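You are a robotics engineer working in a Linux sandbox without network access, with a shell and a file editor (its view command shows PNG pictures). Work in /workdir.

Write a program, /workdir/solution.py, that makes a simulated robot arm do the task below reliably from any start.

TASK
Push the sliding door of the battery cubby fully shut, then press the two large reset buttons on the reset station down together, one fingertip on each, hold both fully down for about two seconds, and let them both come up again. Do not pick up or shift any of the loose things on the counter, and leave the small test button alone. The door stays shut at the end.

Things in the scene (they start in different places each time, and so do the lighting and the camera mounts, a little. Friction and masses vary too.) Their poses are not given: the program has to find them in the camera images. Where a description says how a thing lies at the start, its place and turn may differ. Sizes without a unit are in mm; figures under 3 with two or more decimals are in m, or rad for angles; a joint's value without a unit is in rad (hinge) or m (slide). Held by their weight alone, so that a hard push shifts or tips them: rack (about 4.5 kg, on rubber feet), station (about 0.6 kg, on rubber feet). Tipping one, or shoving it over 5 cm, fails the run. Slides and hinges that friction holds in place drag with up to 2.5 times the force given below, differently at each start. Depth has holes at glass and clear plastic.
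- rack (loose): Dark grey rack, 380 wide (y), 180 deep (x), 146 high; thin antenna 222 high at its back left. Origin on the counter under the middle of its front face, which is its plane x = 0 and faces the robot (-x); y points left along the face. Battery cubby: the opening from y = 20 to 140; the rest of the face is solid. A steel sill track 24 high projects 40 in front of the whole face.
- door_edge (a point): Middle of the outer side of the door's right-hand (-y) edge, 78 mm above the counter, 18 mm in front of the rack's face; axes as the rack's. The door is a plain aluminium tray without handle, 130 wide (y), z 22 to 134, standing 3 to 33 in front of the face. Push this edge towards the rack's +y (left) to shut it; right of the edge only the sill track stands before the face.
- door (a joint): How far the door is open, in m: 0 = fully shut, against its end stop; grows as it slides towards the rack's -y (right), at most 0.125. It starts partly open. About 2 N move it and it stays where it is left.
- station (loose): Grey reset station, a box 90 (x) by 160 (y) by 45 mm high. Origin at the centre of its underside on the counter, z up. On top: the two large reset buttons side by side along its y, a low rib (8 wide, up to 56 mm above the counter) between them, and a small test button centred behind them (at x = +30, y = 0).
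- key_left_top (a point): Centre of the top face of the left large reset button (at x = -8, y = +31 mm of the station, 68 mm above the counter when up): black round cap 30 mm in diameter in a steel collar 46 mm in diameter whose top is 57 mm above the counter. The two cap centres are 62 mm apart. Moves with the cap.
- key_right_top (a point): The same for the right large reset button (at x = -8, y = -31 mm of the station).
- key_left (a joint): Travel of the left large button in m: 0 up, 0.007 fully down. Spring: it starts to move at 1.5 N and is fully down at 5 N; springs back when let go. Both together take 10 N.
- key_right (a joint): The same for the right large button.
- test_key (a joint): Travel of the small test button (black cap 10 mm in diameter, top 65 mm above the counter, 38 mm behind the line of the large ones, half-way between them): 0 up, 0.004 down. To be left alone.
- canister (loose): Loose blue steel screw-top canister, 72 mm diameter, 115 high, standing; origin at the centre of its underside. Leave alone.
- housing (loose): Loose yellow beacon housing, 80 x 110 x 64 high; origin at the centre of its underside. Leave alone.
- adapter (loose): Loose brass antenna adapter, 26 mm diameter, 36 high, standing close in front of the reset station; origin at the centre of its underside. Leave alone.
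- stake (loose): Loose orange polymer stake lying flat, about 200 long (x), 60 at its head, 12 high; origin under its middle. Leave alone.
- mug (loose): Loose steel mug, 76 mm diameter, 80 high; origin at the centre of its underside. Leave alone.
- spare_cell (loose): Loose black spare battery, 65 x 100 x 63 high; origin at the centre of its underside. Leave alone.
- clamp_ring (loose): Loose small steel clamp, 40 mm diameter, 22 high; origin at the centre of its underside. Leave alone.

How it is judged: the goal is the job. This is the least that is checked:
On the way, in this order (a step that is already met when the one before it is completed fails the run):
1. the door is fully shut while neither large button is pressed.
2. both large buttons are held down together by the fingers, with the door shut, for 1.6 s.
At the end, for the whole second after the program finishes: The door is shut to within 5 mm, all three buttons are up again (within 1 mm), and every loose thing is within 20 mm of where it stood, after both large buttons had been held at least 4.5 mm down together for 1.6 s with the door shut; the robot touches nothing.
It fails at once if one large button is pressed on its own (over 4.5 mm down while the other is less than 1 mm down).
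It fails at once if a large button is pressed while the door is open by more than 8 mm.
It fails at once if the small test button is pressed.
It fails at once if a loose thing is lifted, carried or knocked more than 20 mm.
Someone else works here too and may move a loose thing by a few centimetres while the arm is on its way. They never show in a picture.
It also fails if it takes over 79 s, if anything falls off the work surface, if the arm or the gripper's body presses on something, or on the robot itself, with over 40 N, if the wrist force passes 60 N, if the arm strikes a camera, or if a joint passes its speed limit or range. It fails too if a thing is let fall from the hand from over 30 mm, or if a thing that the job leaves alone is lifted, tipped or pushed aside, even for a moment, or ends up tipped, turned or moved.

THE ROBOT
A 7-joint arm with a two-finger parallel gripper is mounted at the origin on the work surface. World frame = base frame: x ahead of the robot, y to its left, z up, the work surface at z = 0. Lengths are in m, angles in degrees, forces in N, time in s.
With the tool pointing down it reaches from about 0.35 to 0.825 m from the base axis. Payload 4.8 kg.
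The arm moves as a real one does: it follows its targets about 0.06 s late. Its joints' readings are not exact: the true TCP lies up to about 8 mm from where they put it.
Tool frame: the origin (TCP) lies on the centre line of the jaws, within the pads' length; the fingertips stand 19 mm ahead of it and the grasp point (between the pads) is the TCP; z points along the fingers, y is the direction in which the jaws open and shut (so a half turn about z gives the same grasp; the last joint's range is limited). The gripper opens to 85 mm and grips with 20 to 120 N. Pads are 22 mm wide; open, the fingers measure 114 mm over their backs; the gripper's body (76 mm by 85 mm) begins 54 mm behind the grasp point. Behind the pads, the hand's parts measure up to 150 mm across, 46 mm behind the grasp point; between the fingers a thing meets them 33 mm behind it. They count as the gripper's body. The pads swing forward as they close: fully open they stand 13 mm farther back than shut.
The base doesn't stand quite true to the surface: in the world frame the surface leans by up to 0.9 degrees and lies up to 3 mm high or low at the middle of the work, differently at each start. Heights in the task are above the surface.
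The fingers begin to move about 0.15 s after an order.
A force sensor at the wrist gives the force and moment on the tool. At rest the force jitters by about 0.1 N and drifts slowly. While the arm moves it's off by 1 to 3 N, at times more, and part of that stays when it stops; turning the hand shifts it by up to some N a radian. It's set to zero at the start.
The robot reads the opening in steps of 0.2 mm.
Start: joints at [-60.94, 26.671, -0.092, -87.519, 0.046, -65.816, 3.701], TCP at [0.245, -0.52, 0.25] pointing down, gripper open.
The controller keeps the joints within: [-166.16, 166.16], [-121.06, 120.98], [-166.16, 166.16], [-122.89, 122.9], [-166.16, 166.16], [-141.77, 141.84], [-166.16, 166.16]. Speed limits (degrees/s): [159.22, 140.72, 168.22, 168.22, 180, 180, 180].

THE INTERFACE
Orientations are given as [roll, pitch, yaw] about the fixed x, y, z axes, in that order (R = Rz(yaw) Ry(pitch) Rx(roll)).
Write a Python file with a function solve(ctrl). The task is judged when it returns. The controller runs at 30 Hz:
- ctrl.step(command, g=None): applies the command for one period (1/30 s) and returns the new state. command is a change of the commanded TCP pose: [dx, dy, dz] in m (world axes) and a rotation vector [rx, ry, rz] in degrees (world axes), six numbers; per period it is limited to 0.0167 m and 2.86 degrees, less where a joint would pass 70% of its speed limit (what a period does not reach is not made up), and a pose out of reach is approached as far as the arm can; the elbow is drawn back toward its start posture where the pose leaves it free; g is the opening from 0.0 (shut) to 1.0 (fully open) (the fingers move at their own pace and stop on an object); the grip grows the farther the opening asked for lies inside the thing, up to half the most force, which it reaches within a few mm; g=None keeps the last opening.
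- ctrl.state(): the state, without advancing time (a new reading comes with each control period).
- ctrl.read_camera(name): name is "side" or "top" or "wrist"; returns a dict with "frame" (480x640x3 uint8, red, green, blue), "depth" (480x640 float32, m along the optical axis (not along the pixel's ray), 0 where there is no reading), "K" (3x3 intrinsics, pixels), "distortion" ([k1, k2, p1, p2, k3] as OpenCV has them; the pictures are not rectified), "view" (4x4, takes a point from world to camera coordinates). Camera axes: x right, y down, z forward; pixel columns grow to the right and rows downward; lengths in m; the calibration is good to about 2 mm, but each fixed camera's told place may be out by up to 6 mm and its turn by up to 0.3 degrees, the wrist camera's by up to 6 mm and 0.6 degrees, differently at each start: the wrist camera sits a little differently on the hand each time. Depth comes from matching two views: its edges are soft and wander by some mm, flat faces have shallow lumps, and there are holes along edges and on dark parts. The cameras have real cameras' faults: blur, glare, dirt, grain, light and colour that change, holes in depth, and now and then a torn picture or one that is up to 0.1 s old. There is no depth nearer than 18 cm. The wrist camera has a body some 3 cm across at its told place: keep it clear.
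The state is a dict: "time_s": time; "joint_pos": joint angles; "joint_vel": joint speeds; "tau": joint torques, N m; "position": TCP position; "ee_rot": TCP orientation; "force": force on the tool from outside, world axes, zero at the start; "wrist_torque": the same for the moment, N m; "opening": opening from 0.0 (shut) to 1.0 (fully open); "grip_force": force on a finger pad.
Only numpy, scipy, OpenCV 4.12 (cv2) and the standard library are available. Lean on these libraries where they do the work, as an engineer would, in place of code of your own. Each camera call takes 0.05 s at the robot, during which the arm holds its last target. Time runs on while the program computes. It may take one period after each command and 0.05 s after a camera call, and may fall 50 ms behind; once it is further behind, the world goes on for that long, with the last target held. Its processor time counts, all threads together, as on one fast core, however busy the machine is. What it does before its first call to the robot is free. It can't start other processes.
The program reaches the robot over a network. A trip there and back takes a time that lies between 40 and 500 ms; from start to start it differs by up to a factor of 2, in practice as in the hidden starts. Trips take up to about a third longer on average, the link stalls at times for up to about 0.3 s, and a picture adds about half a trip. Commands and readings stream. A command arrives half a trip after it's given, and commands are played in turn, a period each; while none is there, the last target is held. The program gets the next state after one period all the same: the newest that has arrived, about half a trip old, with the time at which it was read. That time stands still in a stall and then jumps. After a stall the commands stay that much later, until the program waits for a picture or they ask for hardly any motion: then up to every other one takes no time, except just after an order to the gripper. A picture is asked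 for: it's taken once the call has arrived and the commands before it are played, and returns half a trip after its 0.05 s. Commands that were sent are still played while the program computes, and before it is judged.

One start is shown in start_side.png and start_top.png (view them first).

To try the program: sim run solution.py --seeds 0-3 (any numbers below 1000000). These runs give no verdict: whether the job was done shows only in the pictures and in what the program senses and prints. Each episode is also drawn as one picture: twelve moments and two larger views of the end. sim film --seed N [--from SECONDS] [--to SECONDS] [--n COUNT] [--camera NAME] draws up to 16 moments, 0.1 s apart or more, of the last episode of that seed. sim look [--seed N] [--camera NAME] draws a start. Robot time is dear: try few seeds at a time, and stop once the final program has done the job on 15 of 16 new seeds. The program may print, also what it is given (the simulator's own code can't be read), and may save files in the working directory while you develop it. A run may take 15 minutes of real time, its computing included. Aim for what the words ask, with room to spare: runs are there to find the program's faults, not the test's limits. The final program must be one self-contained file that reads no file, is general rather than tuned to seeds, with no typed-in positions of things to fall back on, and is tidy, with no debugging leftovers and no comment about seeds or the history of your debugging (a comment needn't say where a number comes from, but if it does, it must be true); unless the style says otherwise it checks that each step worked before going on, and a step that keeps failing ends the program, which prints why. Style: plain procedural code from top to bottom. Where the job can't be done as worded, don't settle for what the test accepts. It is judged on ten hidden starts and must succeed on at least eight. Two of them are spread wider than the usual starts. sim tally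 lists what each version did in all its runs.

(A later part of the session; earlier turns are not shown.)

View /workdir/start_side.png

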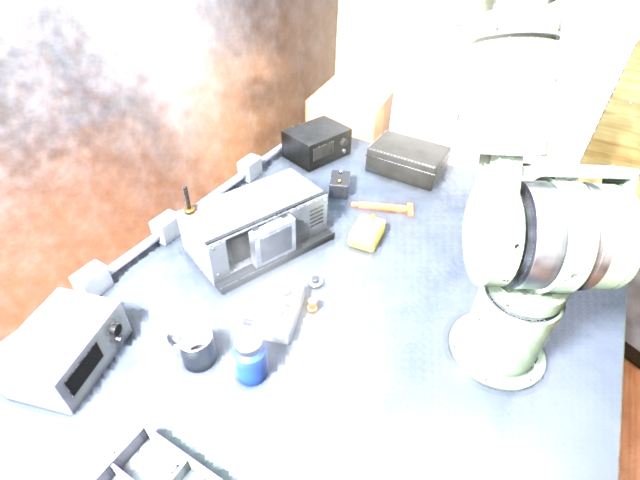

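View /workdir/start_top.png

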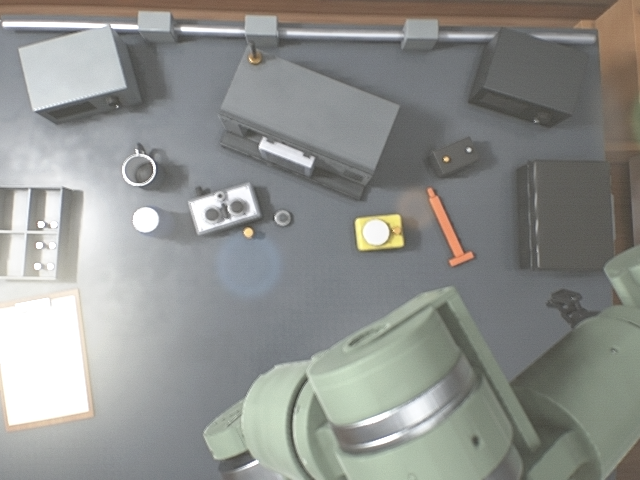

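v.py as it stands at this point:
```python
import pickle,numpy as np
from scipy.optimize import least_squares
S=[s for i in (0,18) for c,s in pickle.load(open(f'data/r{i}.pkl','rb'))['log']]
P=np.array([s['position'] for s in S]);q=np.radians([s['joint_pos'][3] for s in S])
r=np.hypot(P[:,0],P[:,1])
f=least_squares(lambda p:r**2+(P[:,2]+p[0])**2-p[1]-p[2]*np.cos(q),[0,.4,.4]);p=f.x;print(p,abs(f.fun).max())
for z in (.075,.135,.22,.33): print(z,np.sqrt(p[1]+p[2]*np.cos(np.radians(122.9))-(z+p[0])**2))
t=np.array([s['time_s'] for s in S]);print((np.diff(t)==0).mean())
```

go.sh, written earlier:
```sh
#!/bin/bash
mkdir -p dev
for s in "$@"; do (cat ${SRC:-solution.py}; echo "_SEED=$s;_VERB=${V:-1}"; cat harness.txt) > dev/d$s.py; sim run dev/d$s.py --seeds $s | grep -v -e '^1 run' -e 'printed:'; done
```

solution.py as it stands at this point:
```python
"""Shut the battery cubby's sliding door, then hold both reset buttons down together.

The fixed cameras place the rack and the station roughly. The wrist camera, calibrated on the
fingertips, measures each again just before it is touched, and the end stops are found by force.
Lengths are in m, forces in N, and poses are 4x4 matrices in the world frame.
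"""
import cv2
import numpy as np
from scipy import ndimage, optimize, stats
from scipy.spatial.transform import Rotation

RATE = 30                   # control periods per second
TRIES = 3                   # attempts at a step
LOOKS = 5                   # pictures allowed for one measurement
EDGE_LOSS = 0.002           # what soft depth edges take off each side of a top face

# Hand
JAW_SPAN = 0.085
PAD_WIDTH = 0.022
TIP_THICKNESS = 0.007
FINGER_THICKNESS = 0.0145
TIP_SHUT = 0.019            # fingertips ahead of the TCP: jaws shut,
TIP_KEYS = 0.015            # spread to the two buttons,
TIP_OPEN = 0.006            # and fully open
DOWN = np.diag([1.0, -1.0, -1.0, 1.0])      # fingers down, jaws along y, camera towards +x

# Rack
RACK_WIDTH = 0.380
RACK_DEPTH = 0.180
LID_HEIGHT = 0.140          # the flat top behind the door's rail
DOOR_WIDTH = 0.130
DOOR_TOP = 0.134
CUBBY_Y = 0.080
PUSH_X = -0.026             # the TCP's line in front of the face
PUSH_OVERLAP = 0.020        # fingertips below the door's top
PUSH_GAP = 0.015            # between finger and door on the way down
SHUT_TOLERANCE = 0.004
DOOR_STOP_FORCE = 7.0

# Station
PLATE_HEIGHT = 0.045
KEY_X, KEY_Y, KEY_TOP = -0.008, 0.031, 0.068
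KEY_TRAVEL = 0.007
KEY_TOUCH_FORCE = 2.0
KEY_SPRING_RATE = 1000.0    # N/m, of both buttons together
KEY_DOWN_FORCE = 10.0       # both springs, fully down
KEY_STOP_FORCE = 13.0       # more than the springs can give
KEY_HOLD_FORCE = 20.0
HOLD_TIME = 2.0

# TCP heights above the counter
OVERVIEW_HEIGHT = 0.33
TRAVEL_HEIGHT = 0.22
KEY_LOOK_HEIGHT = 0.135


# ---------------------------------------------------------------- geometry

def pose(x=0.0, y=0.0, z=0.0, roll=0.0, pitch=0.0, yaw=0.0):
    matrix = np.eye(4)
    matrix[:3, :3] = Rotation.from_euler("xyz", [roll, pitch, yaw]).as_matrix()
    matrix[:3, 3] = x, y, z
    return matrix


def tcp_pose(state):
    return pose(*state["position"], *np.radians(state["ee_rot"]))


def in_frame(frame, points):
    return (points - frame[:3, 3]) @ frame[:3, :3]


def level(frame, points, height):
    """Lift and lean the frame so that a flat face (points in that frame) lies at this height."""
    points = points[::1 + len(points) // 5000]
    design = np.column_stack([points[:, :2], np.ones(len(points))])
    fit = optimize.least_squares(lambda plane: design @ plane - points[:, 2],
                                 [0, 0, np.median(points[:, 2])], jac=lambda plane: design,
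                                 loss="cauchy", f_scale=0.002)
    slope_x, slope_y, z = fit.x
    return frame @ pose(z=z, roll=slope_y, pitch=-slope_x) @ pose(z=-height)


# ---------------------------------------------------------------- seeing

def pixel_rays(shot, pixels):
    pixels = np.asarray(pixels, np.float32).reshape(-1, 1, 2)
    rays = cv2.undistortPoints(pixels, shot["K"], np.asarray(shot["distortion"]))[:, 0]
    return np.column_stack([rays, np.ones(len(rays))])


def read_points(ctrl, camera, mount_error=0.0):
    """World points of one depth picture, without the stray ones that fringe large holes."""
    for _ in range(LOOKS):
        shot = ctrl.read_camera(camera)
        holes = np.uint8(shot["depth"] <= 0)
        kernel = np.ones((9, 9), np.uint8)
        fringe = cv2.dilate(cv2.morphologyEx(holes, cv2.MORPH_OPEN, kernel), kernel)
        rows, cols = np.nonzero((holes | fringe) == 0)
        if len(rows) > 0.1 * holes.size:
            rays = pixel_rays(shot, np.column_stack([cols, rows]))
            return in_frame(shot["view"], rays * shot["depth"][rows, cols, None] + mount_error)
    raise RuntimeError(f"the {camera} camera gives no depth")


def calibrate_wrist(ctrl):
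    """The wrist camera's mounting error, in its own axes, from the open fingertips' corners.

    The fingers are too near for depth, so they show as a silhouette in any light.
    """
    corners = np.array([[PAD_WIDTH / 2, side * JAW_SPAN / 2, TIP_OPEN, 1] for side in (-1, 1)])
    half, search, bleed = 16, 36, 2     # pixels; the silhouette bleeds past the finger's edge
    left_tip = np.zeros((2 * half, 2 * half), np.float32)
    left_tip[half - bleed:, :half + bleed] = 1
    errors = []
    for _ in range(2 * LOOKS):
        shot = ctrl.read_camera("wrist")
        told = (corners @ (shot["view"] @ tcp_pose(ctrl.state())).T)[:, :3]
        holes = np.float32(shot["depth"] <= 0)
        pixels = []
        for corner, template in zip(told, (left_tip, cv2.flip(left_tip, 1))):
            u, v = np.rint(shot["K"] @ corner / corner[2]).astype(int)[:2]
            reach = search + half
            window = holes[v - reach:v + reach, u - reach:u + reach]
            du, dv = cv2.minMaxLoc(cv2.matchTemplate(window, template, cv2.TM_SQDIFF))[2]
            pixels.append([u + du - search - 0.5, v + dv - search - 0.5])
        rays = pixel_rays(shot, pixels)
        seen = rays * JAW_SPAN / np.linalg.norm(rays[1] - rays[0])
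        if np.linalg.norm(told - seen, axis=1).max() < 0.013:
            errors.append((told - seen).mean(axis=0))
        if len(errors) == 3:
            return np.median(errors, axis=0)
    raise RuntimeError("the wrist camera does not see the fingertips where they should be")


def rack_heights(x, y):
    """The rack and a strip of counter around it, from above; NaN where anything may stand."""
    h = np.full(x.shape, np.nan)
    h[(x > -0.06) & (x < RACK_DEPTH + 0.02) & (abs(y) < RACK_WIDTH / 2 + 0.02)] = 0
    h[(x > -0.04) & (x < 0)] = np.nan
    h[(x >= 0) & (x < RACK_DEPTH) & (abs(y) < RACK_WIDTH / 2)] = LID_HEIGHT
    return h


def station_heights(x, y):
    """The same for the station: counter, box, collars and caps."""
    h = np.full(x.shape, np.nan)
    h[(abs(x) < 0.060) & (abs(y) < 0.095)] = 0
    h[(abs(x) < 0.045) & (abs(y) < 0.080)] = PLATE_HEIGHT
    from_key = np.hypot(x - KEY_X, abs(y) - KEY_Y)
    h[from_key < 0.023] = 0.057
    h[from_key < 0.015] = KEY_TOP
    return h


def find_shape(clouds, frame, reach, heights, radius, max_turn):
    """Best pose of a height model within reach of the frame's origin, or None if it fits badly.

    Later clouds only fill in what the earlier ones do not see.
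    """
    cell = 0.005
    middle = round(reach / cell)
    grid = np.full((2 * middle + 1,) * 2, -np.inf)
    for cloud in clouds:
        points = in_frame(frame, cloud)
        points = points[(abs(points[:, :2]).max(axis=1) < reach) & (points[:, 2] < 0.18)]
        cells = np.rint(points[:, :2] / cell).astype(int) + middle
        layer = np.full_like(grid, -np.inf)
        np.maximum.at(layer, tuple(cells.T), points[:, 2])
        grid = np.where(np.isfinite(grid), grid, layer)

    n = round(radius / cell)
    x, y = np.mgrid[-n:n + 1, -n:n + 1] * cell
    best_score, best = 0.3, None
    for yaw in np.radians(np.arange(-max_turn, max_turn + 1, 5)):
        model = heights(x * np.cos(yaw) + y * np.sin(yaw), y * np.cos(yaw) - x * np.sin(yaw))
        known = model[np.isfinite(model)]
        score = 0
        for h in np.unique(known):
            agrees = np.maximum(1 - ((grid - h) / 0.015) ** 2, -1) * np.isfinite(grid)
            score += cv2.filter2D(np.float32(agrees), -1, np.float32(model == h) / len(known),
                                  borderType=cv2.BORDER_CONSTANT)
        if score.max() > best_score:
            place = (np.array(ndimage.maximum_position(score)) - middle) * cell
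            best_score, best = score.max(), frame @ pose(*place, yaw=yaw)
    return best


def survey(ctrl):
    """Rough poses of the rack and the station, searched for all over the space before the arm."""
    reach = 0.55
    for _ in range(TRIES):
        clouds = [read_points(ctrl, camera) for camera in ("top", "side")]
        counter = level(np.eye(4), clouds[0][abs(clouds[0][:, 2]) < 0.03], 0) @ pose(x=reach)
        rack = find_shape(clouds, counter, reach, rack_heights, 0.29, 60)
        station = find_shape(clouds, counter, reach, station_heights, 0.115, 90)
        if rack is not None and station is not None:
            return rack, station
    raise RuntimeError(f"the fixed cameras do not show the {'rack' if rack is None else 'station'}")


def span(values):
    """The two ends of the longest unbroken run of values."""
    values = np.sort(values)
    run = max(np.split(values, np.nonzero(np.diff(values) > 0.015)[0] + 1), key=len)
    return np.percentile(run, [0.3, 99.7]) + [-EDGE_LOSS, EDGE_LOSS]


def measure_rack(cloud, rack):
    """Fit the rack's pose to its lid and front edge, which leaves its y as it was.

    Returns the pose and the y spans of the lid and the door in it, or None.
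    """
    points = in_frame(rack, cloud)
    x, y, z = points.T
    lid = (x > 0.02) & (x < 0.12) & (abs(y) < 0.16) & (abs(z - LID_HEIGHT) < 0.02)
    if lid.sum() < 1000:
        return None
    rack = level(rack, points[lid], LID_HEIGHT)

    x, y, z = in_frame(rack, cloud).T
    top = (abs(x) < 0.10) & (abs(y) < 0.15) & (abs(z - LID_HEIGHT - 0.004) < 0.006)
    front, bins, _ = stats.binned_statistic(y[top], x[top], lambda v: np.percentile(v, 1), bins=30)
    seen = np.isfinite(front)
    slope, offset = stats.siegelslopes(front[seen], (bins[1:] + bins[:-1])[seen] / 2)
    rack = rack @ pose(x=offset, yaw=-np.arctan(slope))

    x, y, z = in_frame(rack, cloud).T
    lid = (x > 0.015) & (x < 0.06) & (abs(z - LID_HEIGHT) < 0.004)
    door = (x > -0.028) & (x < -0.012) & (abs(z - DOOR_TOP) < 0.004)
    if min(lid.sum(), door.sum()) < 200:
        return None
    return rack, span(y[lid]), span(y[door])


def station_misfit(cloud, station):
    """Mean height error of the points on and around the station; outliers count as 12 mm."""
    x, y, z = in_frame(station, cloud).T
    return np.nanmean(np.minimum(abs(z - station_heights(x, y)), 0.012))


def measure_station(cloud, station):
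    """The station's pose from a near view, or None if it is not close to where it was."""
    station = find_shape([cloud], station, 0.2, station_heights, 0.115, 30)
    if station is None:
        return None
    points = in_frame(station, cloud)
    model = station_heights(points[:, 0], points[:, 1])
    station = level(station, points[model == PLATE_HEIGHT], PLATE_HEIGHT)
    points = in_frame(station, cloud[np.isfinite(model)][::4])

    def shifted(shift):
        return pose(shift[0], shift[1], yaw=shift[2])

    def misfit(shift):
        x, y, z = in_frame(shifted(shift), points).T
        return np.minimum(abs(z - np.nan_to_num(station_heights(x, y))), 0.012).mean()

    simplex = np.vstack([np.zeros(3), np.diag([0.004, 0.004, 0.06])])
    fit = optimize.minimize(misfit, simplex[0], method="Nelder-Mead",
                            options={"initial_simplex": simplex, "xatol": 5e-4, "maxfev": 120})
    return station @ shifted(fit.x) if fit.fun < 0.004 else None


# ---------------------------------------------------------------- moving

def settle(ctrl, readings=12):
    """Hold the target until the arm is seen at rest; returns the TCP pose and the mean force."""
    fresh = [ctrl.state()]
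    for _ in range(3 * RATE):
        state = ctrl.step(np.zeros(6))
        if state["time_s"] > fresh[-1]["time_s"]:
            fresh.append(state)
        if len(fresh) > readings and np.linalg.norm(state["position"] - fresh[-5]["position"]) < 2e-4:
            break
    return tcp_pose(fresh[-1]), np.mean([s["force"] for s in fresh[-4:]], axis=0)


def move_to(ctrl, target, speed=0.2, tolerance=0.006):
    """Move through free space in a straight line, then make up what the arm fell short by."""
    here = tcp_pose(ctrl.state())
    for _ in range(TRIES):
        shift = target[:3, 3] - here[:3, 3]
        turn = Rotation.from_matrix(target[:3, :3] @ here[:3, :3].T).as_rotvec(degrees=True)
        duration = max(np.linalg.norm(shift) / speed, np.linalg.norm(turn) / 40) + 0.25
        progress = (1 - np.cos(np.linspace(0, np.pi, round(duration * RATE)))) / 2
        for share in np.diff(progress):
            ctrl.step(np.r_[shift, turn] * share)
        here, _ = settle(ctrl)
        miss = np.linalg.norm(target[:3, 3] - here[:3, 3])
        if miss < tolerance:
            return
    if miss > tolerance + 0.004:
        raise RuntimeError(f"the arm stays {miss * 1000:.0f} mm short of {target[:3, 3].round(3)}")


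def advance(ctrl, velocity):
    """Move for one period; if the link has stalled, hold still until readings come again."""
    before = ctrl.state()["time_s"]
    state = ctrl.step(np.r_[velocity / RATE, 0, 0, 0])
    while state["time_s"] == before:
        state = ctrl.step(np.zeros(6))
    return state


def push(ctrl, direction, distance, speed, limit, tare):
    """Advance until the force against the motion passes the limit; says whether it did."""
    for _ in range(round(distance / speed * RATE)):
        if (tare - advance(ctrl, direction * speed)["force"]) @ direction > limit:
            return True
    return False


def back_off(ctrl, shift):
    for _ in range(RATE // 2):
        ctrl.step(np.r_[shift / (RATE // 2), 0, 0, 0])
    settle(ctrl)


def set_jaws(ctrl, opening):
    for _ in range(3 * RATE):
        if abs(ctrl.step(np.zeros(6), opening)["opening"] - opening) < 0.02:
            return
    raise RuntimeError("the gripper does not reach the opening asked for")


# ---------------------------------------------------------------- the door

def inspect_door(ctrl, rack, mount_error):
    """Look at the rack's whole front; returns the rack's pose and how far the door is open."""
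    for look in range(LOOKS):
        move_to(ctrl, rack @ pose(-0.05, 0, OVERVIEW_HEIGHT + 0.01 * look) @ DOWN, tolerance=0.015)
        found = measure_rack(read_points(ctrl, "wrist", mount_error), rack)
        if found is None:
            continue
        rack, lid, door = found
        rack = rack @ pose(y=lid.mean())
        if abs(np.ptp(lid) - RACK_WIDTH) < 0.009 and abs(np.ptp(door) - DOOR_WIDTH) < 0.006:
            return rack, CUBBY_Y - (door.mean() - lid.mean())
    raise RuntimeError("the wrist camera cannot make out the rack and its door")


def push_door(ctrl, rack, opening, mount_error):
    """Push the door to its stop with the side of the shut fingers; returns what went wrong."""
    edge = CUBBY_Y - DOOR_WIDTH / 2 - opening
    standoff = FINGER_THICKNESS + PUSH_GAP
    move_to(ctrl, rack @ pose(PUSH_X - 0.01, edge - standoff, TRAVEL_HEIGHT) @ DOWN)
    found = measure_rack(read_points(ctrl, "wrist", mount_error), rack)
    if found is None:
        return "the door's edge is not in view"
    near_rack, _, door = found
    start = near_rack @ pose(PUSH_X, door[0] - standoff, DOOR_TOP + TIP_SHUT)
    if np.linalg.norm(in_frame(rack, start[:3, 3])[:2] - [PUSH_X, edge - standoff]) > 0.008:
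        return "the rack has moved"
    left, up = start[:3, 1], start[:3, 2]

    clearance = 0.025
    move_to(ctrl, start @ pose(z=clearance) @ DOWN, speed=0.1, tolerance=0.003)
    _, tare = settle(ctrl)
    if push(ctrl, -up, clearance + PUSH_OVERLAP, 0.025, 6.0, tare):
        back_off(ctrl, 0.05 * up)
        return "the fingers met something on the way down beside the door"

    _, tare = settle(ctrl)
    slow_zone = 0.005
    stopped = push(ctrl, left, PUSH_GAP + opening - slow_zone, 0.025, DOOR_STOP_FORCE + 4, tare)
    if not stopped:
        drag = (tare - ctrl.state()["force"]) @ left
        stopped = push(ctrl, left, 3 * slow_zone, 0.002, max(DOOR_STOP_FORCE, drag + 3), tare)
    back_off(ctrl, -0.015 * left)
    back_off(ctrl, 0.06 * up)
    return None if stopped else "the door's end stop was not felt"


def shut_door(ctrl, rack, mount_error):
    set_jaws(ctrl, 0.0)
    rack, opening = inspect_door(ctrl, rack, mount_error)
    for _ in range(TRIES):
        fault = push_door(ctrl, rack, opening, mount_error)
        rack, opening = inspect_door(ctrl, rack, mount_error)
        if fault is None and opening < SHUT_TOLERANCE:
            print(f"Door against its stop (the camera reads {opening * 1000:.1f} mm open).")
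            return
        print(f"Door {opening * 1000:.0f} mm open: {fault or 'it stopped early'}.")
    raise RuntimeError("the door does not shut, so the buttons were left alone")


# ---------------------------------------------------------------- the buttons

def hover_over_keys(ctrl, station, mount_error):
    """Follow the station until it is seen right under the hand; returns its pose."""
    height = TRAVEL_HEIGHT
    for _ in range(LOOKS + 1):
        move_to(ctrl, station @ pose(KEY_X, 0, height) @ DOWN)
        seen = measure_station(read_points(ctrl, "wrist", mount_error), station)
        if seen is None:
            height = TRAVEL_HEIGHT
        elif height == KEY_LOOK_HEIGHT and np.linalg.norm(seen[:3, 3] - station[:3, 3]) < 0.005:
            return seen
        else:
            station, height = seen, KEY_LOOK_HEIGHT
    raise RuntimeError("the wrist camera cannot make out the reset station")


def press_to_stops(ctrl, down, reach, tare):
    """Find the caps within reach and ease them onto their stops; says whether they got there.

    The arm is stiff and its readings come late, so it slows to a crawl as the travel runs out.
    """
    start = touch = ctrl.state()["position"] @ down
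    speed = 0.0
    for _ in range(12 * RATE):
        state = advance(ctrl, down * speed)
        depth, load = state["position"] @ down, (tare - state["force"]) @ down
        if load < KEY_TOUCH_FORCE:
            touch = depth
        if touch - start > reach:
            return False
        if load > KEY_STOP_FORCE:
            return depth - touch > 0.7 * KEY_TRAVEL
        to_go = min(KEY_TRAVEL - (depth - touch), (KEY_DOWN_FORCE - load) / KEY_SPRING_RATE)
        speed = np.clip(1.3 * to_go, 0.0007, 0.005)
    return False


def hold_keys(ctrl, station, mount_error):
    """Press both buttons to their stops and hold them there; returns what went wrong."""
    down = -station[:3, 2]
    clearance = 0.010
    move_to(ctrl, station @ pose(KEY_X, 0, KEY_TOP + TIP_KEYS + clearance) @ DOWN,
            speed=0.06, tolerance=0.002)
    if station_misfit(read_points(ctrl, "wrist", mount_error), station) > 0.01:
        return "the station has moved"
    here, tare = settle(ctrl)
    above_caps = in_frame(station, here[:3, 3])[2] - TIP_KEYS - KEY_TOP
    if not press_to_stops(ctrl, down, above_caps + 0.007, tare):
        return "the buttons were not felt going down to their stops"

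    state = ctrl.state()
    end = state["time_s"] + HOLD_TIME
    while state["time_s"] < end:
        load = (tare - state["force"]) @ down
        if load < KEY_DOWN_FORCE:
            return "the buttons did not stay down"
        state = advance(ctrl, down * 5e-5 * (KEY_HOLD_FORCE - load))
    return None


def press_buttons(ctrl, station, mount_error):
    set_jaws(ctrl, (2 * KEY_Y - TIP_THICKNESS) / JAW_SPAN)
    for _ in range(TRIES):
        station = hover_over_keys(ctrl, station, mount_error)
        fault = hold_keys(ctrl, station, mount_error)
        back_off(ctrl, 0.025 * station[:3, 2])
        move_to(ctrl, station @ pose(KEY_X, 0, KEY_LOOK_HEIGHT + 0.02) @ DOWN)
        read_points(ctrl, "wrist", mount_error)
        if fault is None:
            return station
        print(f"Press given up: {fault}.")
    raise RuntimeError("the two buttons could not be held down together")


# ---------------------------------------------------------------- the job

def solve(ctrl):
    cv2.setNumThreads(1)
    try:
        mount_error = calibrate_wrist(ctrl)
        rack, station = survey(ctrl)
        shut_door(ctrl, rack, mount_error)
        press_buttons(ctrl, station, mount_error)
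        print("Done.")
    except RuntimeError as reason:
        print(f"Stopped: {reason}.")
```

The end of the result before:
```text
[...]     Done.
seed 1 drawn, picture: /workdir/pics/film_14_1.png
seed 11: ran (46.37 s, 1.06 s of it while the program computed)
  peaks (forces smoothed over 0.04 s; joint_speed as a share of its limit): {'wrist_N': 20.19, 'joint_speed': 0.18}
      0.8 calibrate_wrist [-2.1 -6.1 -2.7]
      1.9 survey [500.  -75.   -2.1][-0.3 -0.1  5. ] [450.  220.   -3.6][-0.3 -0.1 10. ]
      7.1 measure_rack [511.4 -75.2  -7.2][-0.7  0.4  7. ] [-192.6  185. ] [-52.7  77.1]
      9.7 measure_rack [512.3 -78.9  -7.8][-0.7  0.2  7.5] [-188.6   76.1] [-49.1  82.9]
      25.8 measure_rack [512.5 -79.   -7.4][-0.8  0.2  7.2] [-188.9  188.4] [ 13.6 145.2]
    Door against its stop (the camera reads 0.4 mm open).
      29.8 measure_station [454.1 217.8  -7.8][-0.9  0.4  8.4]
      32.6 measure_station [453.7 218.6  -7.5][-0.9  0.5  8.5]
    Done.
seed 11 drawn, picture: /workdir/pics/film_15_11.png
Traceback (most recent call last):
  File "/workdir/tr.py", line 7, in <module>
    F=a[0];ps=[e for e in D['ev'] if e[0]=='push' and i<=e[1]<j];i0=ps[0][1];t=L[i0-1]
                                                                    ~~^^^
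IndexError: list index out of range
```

```bash
cd /workdir; sed -i "s/'push push_door/'push press_to_stops push_door/" harness.txt; cat > v.py <<'E'
import pickle,sys
from solution import *
np.set_printoptions(precision=2,suppress=True,linewidth=200,floatmode='fixed')
class C:
    def __init__(s,x): s.x=x
    def read_camera(s,n): return s.x
for seed in (18,1,11):
  D=pickle.load(open(f'data/r{seed}.pkl','rb'));L=D['log']
  for n,i,j,a,o,ns in D['ev']:
    if n=='hold_keys':
        F=a[0];P=read_points(C(D['shots'][ns-1][1]),'w',a[1])
        print(seed,'misfit',np.array([station_misfit(P,F@pose(*d))*1e3 for d in [(0,0),(.01,0),(-.01,0),(0,.01),(0,-.01),(.02,0),(-.02,0),(0,.02),(0,-.02)]]))
        P=read_points(C(D['shots'][ns][1]),'w',a[1]);G=measure_station(P,F);x,y,z=in_frame(G,P).T
        print(' after',(G-F)[:3,3]*1e3,[np.median(z[np.hypot(x-KEY_X,y-k*KEY_Y)<.01]) for k in (1,-1)],np.median(z[np.hypot(x-.03,y)<.003]))
        t=L[i][1]
        if seed!=1:
          for k in range(j-170,j+24,4):
            c,s=L[k];print('%.2f'%s['time_s'],(c-L[i][0]+t['position']-F[:3,3])@F[:3,:3]*1e3,in_frame(F,s['position'])*1e3,(s['force']-t['force'])@F[:3,:3],(s['wrist_torque']-t['wrist_torque'])@F[:3,:3])
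    if n=='push_door':
        f=np.array([(s['force']-L[i+90][1]['force'])@a[0][:3,:3] for c,s in L[i+90:j]]);print('door',f.min(0),f.max(0))
E
python3 v.py; sim film --seed 11 --from 36 --to 44 --n 6 --camera wrist
```

```text
door [ -1.34 -10.94  -8.06] [6.86 0.68 5.50]
18 misfit [2.26 4.99 3.18 2.94 3.07 6.34 4.15 3.77 3.81]
 after [-2.40  2.00 -0.14] [np.float64(0.06695894401878127), np.float64(0.06687416380563382)] 0.06438430338501153
39.84 [-6.62  0.35 86.92] [-7.31  0.04 87.08] [0.26 0.21 0.17] [0.01 0.00 0.00]
39.98 [-6.62  0.35 86.25] [-7.32  0.03 86.40] [0.41 0.08 0.30] [ 0.01 -0.00 -0.00]
40.11 [-6.62  0.35 85.58] [-7.32  0.03 85.73] [0.27 0.32 0.14] [ 0.00  0.00 -0.01]
40.24 [-6.62  0.35 84.92] [-7.32  0.02 85.06] [0.26 0.14 0.14] [ 0.01  0.00 -0.01]
40.37 [-6.62  0.35 84.25] [-7.32  0.01 84.44] [ 0.16  0.26 -0.03] [ 0.01 -0.00 -0.01]
40.51 [-6.62  0.35 83.58] [-7.32 -0.00 83.74] [0.11 0.24 0.05] [ 0.00  0.00 -0.01]
40.64 [-6.62  0.35 82.92] [-7.32 -0.02 83.07] [-0.15  0.56 -0.02] [ 0.00 -0.01 -0.01]
40.77 [-6.62  0.35 82.25] [-7.30 -0.04 82.45] [-0.43  0.62  2.90] [ 0.10  0.08 -0.03]
40.91 [-6.62  0.35 81.58] [-7.29 -0.04 81.83] [-0.66  0.87  3.62] [ 0.12  0.12 -0.04]
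41.03 [-6.62  0.35 80.92] [-7.29 -0.04 81.19] [-0.89  0.99  4.10] [ 0.17  0.13 -0.03]
41.17 [-6.62  0.35 80.25] [-7.28 -0.04 80.51] [-0.73  1.28  4.55] [ 0.23  0.13 -0.05]
41.31 [-6.62  0.35 79.58] [-7.28 -0.05 79.79] [-0.88  1.70  5.24] [ 0.30  0.15 -0.08]
41.42 [-6.62  0.35 78.96] [-7.28 -0.05 79.22] [-1.06  2.06  6.13] [ 0.34  0.18 -0.08]
41.58 [-6.62  0.35 78.43] [-7.27 -0.06 78.50] [-1.06  2.11  6.86] [ 0.39  0.20 -0.09]
41.69 [-6.62  0.35 78.02] [-7.26 -0.05 77.96] [-1.09  2.12  7.18] [ 0.41  0.21 -0.08]
41.84 [-6.62  0.35 77.71] [-7.26 -0.06 77.38] [-1.31  2.38  8.06] [ 0.45  0.22 -0.09]
41.98 [-6.62  0.35 77.48] [-7.26 -0.06 76.99] [-1.30  2.39  8.44] [ 0.44  0.24 -0.09]
42.11 [-6.62  0.35 77.31] [-7.26 -0.05 76.71] [-1.47  2.42  8.58] [ 0.42  0.25 -0.09]
42.23 [-6.62  0.35 77.19] [-7.25 -0.05 76.52] [-1.51  2.38  9.04] [ 0.41  0.26 -0.09]
42.38 [-6.62  0.35 77.09] [-7.25 -0.05 76.35] [-1.55  2.13  8.84] [ 0.38  0.26 -0.08]
42.51 [-6.62  0.35 77.00] [-7.25 -0.04 76.24] [-1.56  1.89  9.07] [ 0.35  0.27 -0.09]
42.64 [-6.62  0.35 76.90] [-7.25 -0.04 76.15] [-1.59  1.77  9.10] [ 0.31  0.27 -0.08]
42.77 [-6.62  0.35 76.81] [-7.25 -0.03 76.07] [-1.65  1.69  9.13] [ 0.29  0.28 -0.08]
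42.91 [-6.62  0.35 76.72] [-7.25 -0.03 75.97] [-1.82  1.41  9.24] [ 0.25  0.28 -0.08]
43.03 [-6.62  0.35 76.62] [-7.25 -0.02 75.88] [-1.77  1.34  9.50] [ 0.21  0.29 -0.07]
43.17 [-6.62  0.35 76.53] [-7.25 -0.02 75.79] [-1.75  1.13  9.63] [ 0.20  0.29 -0.07]
43.31 [-6.62  0.35 76.44] [-7.25 -0.02 75.71] [-1.93  1.13 11.59] [ 0.18  0.34 -0.08]
43.44 [-6.62  0.35 76.34] [-7.24 -0.02 75.68] [-2.54  1.17 13.43] [ 0.20  0.44 -0.07]
43.58 [-6.62  0.35 76.30] [-7.23 -0.02 75.65] [-2.91  1.28 15.52] [ 0.20  0.52 -0.07]
43.70 [-6.62  0.35 76.28] [-7.22 -0.02 75.62] [-3.27  1.33 17.46] [ 0.21  0.59 -0.07]
43.84 [-6.62  0.35 76.26] [-7.21 -0.02 75.61] [-3.51  1.19 18.64] [ 0.19  0.63 -0.07]
43.98 [-6.62  0.35 76.26] [-7.22 -0.02 75.59] [-3.65  1.12 19.69] [ 0.17  0.66 -0.06]
44.11 [-6.62  0.35 76.26] [-7.21 -0.02 75.57] [-3.78  1.03 20.75] [ 0.14  0.69 -0.05]
44.24 [-6.62  0.35 76.26] [-7.21 -0.02 75.56] [-3.87  1.05 21.60] [ 0.13  0.70 -0.06]
44.38 [-6.62  0.35 76.28] [-7.21 -0.01 75.55] [-3.91  0.83 22.41] [ 0.09  0.71 -0.06]
44.51 [-6.62  0.35 76.29] [-7.21 -0.01 75.54] [-3.99  0.82 23.26] [ 0.06  0.72 -0.06]
44.65 [-6.62  0.35 76.32] [-7.21 -0.01 75.53] [-4.12  0.64 24.02] [ 0.03  0.74 -0.06]
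44.77 [-6.62  0.35 76.34] [-7.21 -0.01 75.52] [-4.11  0.49 24.76] [ 0.02  0.75 -0.05]
44.90 [-6.62  0.35 76.38] [-7.21 -0.01 75.51] [-4.30  0.46 25.32] [-0.01  0.76 -0.05]
45.05 [-6.62  0.35 76.41] [-7.20 -0.00 75.50] [-4.44  0.33 26.05] [-0.04  0.78 -0.05]
45.17 [-6.62  0.35 76.45] [-7.20  0.00 75.49] [-4.43  0.21 26.64] [-0.05  0.79 -0.05]
45.31 [-6.62  0.35 76.50] [-7.20  0.00 75.48] [-4.52  0.15 27.27] [-0.08  0.80 -0.04]
45.43 [-6.62  0.35 76.55] [-7.20  0.00 75.47] [-4.68  0.14 27.85] [-0.10  0.82 -0.04]
45.58 [-6.62  0.35 81.56] [-7.19 -0.03 75.47] [-4.75  1.60 28.10] [ 0.22  0.84 -0.05]
45.71 [-6.62  0.35 88.23] [-7.19 -0.03 75.45] [-5.14  1.97 29.23] [ 0.29  0.92 -0.12]
45.84 [-6.62  0.35 94.89] [-7.68 -0.08 76.66] [6.02 0.63 8.13] [ 0.14 -1.24 -0.07]
45.97 [ -6.62   0.35 101.56] [-10.01   0.24  81.38] [ 3.71 -1.44  3.83] [-0.24 -0.77 -0.01]
46.11 [ -6.62   0.35 101.56] [-13.36   0.04  88.91] [ 0.12 -0.06 -0.45] [0.00 0.02 0.00]
46.24 [ -6.62   0.35 101.56] [-10.17  -0.78  98.47] [ 0.07  0.12 -0.11] [-0.00  0.00 -0.00]
door [ -0.92 -10.39  -3.45] [4.56 0.93 4.44]
1 misfit [2.07 4.85 3.24 2.82 2.86 6.30 4.94 3.54 3.63]
 after [-4.45  2.38 -0.02] [np.float64(0.06700728767733452), np.float64(0.06696314815312476)] 0.06395529241280448
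door [ -3.37 -10.23  -2.35] [2.80 0.52 4.29]
11 misfit [2.12 4.60 3.02 3.11 3.37 6.07 3.95 4.47 5.59]
 after [-3.34 -2.42 -0.08] [np.float64(0.06710876329268768), np.float64(0.06700437804346081)] 0.0641093195726289
35.95 [-8.00 -0.00 87.31] [-7.86  0.08 88.69] [0.07 0.10 0.12] [-0.00 -0.01  0.01]
36.08 [-8.00 -0.00 86.64] [-7.71  0.16 88.27] [-0.09  0.01  0.24] [-0.01 -0.01  0.00]
36.22 [-8.00 -0.00 85.97] [-7.65  0.18 87.53] [ 0.06 -0.12  0.18] [-0.00  0.00  0.01]
36.35 [-8.00 -0.00 85.31] [-7.64  0.18 86.78] [ 0.10  0.09 -0.03] [-0.01  0.00  0.01]
36.47 [-8.00 -0.00 84.64] [-7.58  0.21 86.23] [0.11 0.15 0.04] [-0.01  0.01  0.01]
36.60 [-8.00 -0.00 83.97] [-7.47  0.25 85.64] [-0.04  0.14  0.12] [-0.01  0.00  0.00]
36.73 [-8.00 -0.00 83.31] [-7.38  0.29 85.07] [0.14 0.13 0.12] [0.00 0.01 0.01]
36.88 [-8.00 -0.00 82.64] [-7.29  0.33 84.35] [-0.11 -0.20  0.01] [-0.02  0.00  0.00]
37.01 [-8.00 -0.00 81.97] [-7.21  0.36 83.70] [-0.09 -0.02 -0.19] [-0.02  0.01  0.01]
37.15 [-8.00 -0.00 81.31] [-7.11  0.41 83.04] [-0.02  0.05  0.09] [-0.02  0.00  0.00]
37.27 [-8.00 -0.00 80.64] [-7.05  0.42 82.48] [-0.83  0.13  2.22] [-0.01  0.14  0.03]
37.42 [-8.00 -0.00 79.97] [-7.00  0.43 81.86] [-1.95 -0.25  3.46] [-0.10  0.38  0.04]
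37.55 [-8.00 -0.00 79.31] [-6.96  0.45 81.22] [-3.17 -0.66  4.08] [-0.17  0.60  0.04]
37.67 [-8.00 -0.00 78.64] [-6.88  0.48 80.63] [-3.33 -0.75  4.72] [-0.20  0.66 -0.00]
37.82 [-8.00 -0.00 77.97] [-6.70  0.54 79.91] [-3.62 -1.00  5.41] [-0.23  0.70  0.02]
37.94 [-8.00 -0.00 77.31] [-6.61  0.56 79.35] [-3.94 -1.23  6.07] [-0.24  0.74 -0.00]
38.08 [-8.00 -0.00 76.70] [-6.58  0.57 78.65] [-2.27 -0.08  6.73] [-0.07  0.39  0.02]
38.22 [-8.00 -0.00 76.23] [-6.61  0.56 77.91] [-1.15  0.15  7.29] [-0.01  0.16 -0.01]
38.35 [-8.00 -0.00 75.86] [-6.59  0.57 77.39] [-1.48 -0.00  7.89] [-0.03  0.27 -0.01]
38.48 [-8.00 -0.00 75.58] [-6.58  0.57 76.98] [-1.98 -0.03  8.36] [-0.03  0.32  0.00]
38.62 [-8.00 -0.00 75.37] [-6.57  0.58 76.63] [-2.04 -0.12  8.79] [-0.05  0.36 -0.02]
38.75 [-8.00 -0.00 75.21] [-6.57  0.58 76.39] [-2.32 -0.23  9.03] [-0.05  0.38  0.00]
38.88 [-8.00 -0.00 75.09] [-6.57  0.58 76.22] [-2.18 -0.19  9.33] [-0.04  0.38  0.02]
39.02 [-8.00 -0.00 74.99] [-6.57  0.57 76.06] [-2.00  0.02  9.38] [-0.03  0.35  0.00]
39.15 [-8.00 -0.00 74.90] [-6.58  0.57 75.95] [-1.78  0.10  9.67] [-0.02  0.32  0.01]
39.27 [-8.00 -0.00 74.81] [-6.58  0.57 75.86] [-1.67  0.08  9.68] [-0.01  0.29 -0.02]
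39.40 [-8.00 -0.00 74.71] [-6.58  0.57 75.79] [-1.87  0.31 11.61] [0.08 0.30 0.00]
39.55 [-8.00 -0.00 74.67] [-6.58  0.57 75.75] [-1.98  0.45 13.40] [0.15 0.33 0.01]
39.67 [-8.00 -0.00 74.63] [-6.58  0.58 75.72] [-2.14  0.43 14.43] [ 0.19  0.36 -0.02]
39.80 [-8.00 -0.00 74.59] [-6.58  0.57 75.69] [-2.15  0.64 15.53] [0.27 0.34 0.00]
39.95 [-8.00 -0.00 74.56] [-6.58  0.57 75.67] [-2.06  0.70 16.39] [0.29 0.32 0.01]
40.08 [-8.00 -0.00 74.54] [-6.59  0.57 75.65] [-1.93  0.80 16.95] [ 0.33  0.30 -0.02]
40.22 [-8.00 -0.00 74.52] [-6.59  0.56 75.64] [-1.84  0.85 17.55] [ 0.38  0.28 -0.01]
40.34 [-8.00 -0.00 74.51] [-6.59  0.57 75.62] [-1.66  0.87 17.97] [0.40 0.26 0.00]
40.48 [-8.00 -0.00 74.49] [-6.59  0.56 75.61] [-1.52  1.11 18.44] [0.43 0.22 0.01]
40.61 [-8.00 -0.00 74.48] [-6.60  0.56 75.60] [-1.42  1.11 18.79] [ 0.46  0.20 -0.01]
40.74 [-8.00 -0.00 74.47] [-6.60  0.56 75.59] [-1.23  1.26 19.19] [ 0.49  0.17 -0.01]
40.87 [-8.00 -0.00 74.47] [-6.61  0.56 75.58] [-1.09  1.32 19.55] [ 0.51  0.14 -0.01]
41.01 [-8.00 -0.00 74.47] [-6.61  0.56 75.58] [-0.81  1.37 19.71] [0.53 0.11 0.01]
41.13 [-8.00 -0.00 74.46] [-6.61  0.55 75.57] [-0.63  1.42 19.93] [0.54 0.08 0.01]
41.27 [-8.00 -0.00 74.46] [-6.62  0.55 75.57] [-0.52  1.49 20.17] [ 0.57  0.04 -0.02]
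41.42 [-8.00 -0.00 74.46] [-6.63  0.55 75.56] [-0.39  1.55 20.24] [ 0.58  0.01 -0.01]
41.53 [-8.00 -0.00 74.46] [-6.63  0.55 75.56] [-0.22  1.54 20.27] [ 0.60 -0.02 -0.01]
41.67 [-8.00 -0.00 79.46] [-6.63  0.54 75.56] [-0.10  1.66 20.46] [ 0.61 -0.05 -0.00]
41.81 [-8.00 -0.00 86.13] [-6.64  0.54 75.56] [ 0.13  1.91 20.23] [ 0.66 -0.08  0.00]
41.94 [-8.00 -0.00 92.80] [-7.64  0.14 76.55] [5.22 2.03 8.60] [ 0.35 -0.99  0.01]
42.08 [-8.00 -0.00 99.46] [-10.49  -0.87  81.41] [3.10 1.46 3.84] [ 0.17 -0.62  0.02]
42.22 [-8.00 -0.00 99.46] [-13.35  -1.59  89.14] [ 0.31  0.14 -0.54] [-0.02  0.03  0.00]
42.35 [-8.00 -0.00 99.46] [-9.74  0.24 98.51] [-0.09  0.06  0.46] [-0.00 -0.01  0.00]
picture: /workdir/pics/part_0_11.png
```

```bash
cd /workdir; python3 - <<'E'
s=open('solution.py').read()
def rep(a,b):
    global s
    assert s.count(a)==1,a
    s=s.replace(a,b)
rep("DOWN = np.diag","SENSOR_TO_TIPS = 0.185\nDOWN = np.diag")
rep("HOLD_TIME = 2.0\n","""FINGER_STOP_FORCE = 6.5     # on one fingertip: more than its button's spring can give
HOLD_TIME = 1.6             # s; easing on and off the stops adds about half a second
TEST_KEY_X, TEST_KEY_TOP = 0.030, 0.065
""")
rep("KEY_STOP_FORCE = 13.0       # more than the springs can give\n","")
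rep("load > KEY_STOP_FORCE","load > 2 * FINGER_STOP_FORCE")
a=s.index("def station_misfit");b=s.index("# ---------------------------------------------------------------- moving")
s=s[:a]+'''def station_misfit(cloud, station):
    """Mean height error of the points on and around the station; outliers count as 12 mm."""
    x, y, z = in_frame(station, cloud).T
    return np.nanmean(np.minimum(abs(z - station_heights(x, y)), 0.012))


def measure_station(cloud, station):
    """The station's pose from a near view, or None if it is not close to where it was."""
    station = find_shape([cloud], station, 0.2, station_heights, 0.115, 30)
    if station is None:
        return None
    points = in_frame(station, cloud)
    model = station_heights(points[:, 0], points[:, 1])
    station = level(station, points[model == PLATE_HEIGHT], PLATE_HEIGHT)
    near = cloud[np.isfinite(model)][::4]

    def shifted(shift):
        return station @ pose(shift[0], shift[1], yaw=shift[2])

    simplex = np.vstack([np.zeros(3), np.diag([0.004, 0.004, 0.06])])
    fit = optimize.minimize(lambda shift: station_misfit(near, shifted(shift)), simplex[0],
                            method="Nelder-Mead",
                            options={"initial_simplex": simplex, "xatol": 5e-4, "maxfev": 120})
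    return shifted(fit.x) if fit.fun < MAX_MISFIT else None


def keys_are_up(cloud, station):
    """Whether all three caps are seen at their full height."""
    x, y, z = in_frame(station, cloud).T
    for cap_x, cap_y, radius, top in ((KEY_X, KEY_Y, 0.012, KEY_TOP), (KEY_X, -KEY_Y, 0.012, KEY_TOP),
                                      (TEST_KEY_X, 0, 0.003, TEST_KEY_TOP)):
        cap = z[np.hypot(x - cap_x, y - cap_y) < radius]
        if len(cap) == 0 or np.median(cap) < top - 0.003:
            return False
    return True


'''+s[b:]
rep("KEY_TRAVEL = 0.007\n","KEY_TRAVEL = 0.007\nMAX_MISFIT = 0.0036         # mean height error up to which the model matches a near view\n")
a=s.index("def hold_keys")
s=s[:a]+'''def hold_on_stops(ctrl, station, tare, torque_tare):
    """Keep a steady load, shared by rolling the hand; says whether both buttons stayed down."""
    ahead, left, up = station[:3, :3].T
    state = ctrl.state()
    since = state["time_s"]
    for _ in range(6 * RATE):
        force = state["force"] - tare
        moment = (state["wrist_torque"] - torque_tare) @ ahead - SENSOR_TO_TIPS * force @ left
        if (force @ up - abs(moment) / KEY_Y) / 2 < FINGER_STOP_FORCE:
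            since = state["time_s"]
        if state["time_s"] - since >= HOLD_TIME:
            return True
        state = advance(ctrl, 6e-5 * (force - KEY_HOLD_FORCE * up),
                        ahead * np.clip(2 * moment, -0.6, 0.6))
    return False


def press_keys(ctrl, station, mount_error):
    """Press, hold and release both buttons; returns what went wrong."""
    up = station[:3, 2]
    move_to(ctrl, station @ pose(KEY_X, 0, KEY_TOP + TIP_KEYS + 0.010) @ DOWN,
            speed=0.06, tolerance=0.002)
    if station_misfit(read_points(ctrl, "wrist", mount_error), station) > MAX_MISFIT:
        return "the station has moved"
    here, tare = settle(ctrl)
    torque_tare = ctrl.state()["wrist_torque"]
    above_caps = in_frame(station, here[:3, 3])[2] - TIP_KEYS - KEY_TOP

    fault = None
    if not press_to_stops(ctrl, -up, above_caps + 0.007, tare):
        fault = "the buttons were not felt going down to their stops"
    elif not hold_on_stops(ctrl, station, tare, torque_tare):
        fault = "the buttons did not both stay on their stops"
    # Lifting fast makes the arm swerve, and the fingertips would drag the station along.
    push(ctrl, up, KEY_TRAVEL + 0.004, 0.005, np.inf, tare)
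    settle(ctrl)
    return fault


def reset_station(ctrl, station, mount_error):
    set_jaws(ctrl, (2 * KEY_Y - TIP_THICKNESS) / JAW_SPAN)
    for _ in range(TRIES):
        station = hover_over_keys(ctrl, station, mount_error)
        fault = press_keys(ctrl, station, mount_error)
        move_to(ctrl, station @ pose(KEY_X, 0, KEY_LOOK_HEIGHT + 0.02) @ DOWN)
        if fault is None:
            break
        print(f"Press given up: {fault}.")
    else:
        raise RuntimeError("the two buttons could not be held down together")

    for _ in range(LOOKS):
        cloud = read_points(ctrl, "wrist", mount_error)
        seen = measure_station(cloud, station)
        if seen is not None and keys_are_up(cloud, seen):
            print("Both buttons held on their stops and released; all three are up.")
            return
    raise RuntimeError("the buttons were held, but are not seen to be up again")


# ---------------------------------------------------------------- the job

def solve(ctrl):
    cv2.setNumThreads(1)
    try:
        mount_error = calibrate_wrist(ctrl)
        rack, station = survey(ctrl)
        shut_door(ctrl, rack, mount_error)
        reset_station(ctrl, station, mount_error)
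    except RuntimeError as reason:
        print(f"Stopped: {reason}.")
'''
rep("def advance(ctrl, velocity):","def advance(ctrl, velocity, spin=(0, 0, 0)):")
rep("np.r_[velocity / RATE, 0, 0, 0]","np.r_[velocity, spin] / RATE")
rep("DOOR_STOP_FORCE = 7.0","DOOR_STOP_FORCE = 6.5")
rep("drag + 3)","drag + 2.5)")
open('solution.py','w').write(s)
E
sed -i "s/hold_keys/press_keys hold_on_stops station_misfit/" harness.txt; sed -i "s/ station_misfit//" harness.txt
cat > summ.py <<'E'
import pickle,sys
from solution import *
np.set_printoptions(precision=1,suppress=True,linewidth=200,floatmode='fixed')
class C:
    def __init__(s,x): s.x=x
    def read_camera(s,n): return s.x
def dif(A,B): D=np.linalg.inv(A)@B;return np.r_[D[:2,3]*1e3,np.degrees(D[1,0])]
for seed in sys.argv[1:]:
    D=pickle.load(open(f'data/r{seed}.pkl','rb'));L=D['log'];E=lambda n:[e for e in D['ev'] if e[0]==n]
    me=E('calibrate_wrist')[0][4];sv=E('survey')[0][4];I=E('inspect_door');M=[e for e in E('measure_station') if e[4] is not None]
    print(seed,'T %.0f'%L[-1][1]['time_s'],'mount',me*1e3,'looks',len(E('measure_rack')),len(E('measure_station')),'open',np.array([e[4][1] for e in I])*1e3,'survey->rack',dif(sv[0],I[0][4][0]),'rack shift',dif(I[0][4][0],I[-1][4][0]),'q4 %.0f'%min(s['joint_pos'][3] for c,s in L))
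    p=E('push')[1];d=E('push_door')[0];f=np.array([(p[3][4]-s['force'])@p[3][0] for c,s in L[p[1]:d[2]]])
    if not E('hold_on_stops'): continue
    k=E('press_keys')[-1];h=E('hold_on_stops')[-1];pt=E('press_to_stops')[-1];F,tare,tt=h[3]
    S=[s for c,s in L[pt[1]:k[2]]];t=np.array([s['time_s'] for s in S]);fo=np.array([s['force']-tare for s in S])@F[:3,:3];m=np.array([s['wrist_torque']-tt for s in S])@F[:3,0]-.185*fo[:,1]
    z=in_frame(F,np.array([s['position'] for s in S]))[:,2]*1e3;w=(fo[:,2]-abs(m)/.031)/2;on=(w>5.5)&(fo[:,2]>11.5);z0=z[np.argmax(fo[:,2]>2)]
    mf=[station_misfit(read_points(C(D['shots'][e[5]-1][1]),'',me),e[4]) for e in M]+[station_misfit(read_points(C(D['shots'][k[5]-1][1]),'',me),F)]
    print('    door peak %.1f | touch %.1f travel %.1f both-on-stop %.2fs loop %.2f peak %.0f weak %.1f'%(f.max(),z0,z0-z.min(),np.ptp(t[on]),(h[2]-h[1])/30,fo[:,2].max(),np.median(w[on])),'survey->st',dif(sv[1],M[0][4]),'hover',dif(M[0][4],F),'st shift',dif(F,M[-1][4]),'misfit',np.array(mf)*1e3)
E
V=0 ./go.sh 11 1 2; python3 summ.py 11 1 2;  sim film --seed 11 --from 36 --to 44 --n 6 --camera wrist
```

```text
seed 11: ran (48.28 s, 1.1 s of it while the program computed)
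  peaks (forces smoothed over 0.04 s; joint_speed as a share of its limit): {'wrist_N': 42.24, 'joint_speed': 0.18}
    Door against its stop (the camera reads 0.5 mm open).
    Both buttons held on their stops and released; all three are up.
seed 11 drawn, picture: /workdir/pics/film_16_11.png
seed 1: ran (49.29 s, 1.12 s of it while the program computed)
  peaks (forces smoothed over 0.04 s; joint_speed as a share of its limit): {'wrist_N': 35.25, 'joint_speed': 0.19}
    Door against its stop (the camera reads 0.1 mm open).
    Both buttons held on their stops and released; all three are up.
seed 1 drawn, picture: /workdir/pics/film_17_1.png
seed 2: stopped at 42.59 s: the force at the wrist passed 60 N (42.59 s, 1.02 s of it while the program computed)
  peaks (forces smoothed over 0.04 s; joint_speed as a share of its limit): {'wrist_N': 60.1, 'joint_speed': 0.15}
    Door against its stop (the camera reads 0.4 mm open).
seed 2 drawn, picture: /workdir/pics/film_18_2.png
11 T 46 mount [-2.1 -6.1 -2.7] looks 3 3 open [64.2  0.5] survey->rack [11.8 -4.9  2.0] rack shift [-0.0 -0.6  0.4] q4 -107
    door peak 9.2 | touch 82.4 travel 7.2 both-on-stop 2.77s loop 2.73 peak 43 weak 16.8 survey->st [ 3.8 -2.7 -1.8] hover [-0.3  0.8  0.4] st shift [-1.5  0.7  0.1] misfit [2.4 2.5 2.4 2.1]
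1 T 48 mount [ 4.2 -4.6  0.5] looks 3 3 open [73.8  0.1] survey->rack [ 6.4 -7.7  1.1] rack shift [ 0.4 -0.4  0.4] q4 -115
    door peak 10.0 | touch 82.9 travel 7.2 both-on-stop 2.67s loop 2.13 peak 35 weak 9.9 survey->st [ 3.0 -4.3 -0.0] hover [-0.0  0.2 -0.2] st shift [-4.2  0.4 -0.4] misfit [2.4 2.5 2.5 2.1]
2 T 43 mount [-1.0 -6.5 -2.1] looks 3 2 open [91.3  0.4] survey->rack [ 5.2 -5.9  0.6] rack shift [-0.6 -0.8  0.3] q4 -100
picture: /workdir/pics/part_1_11.png
```

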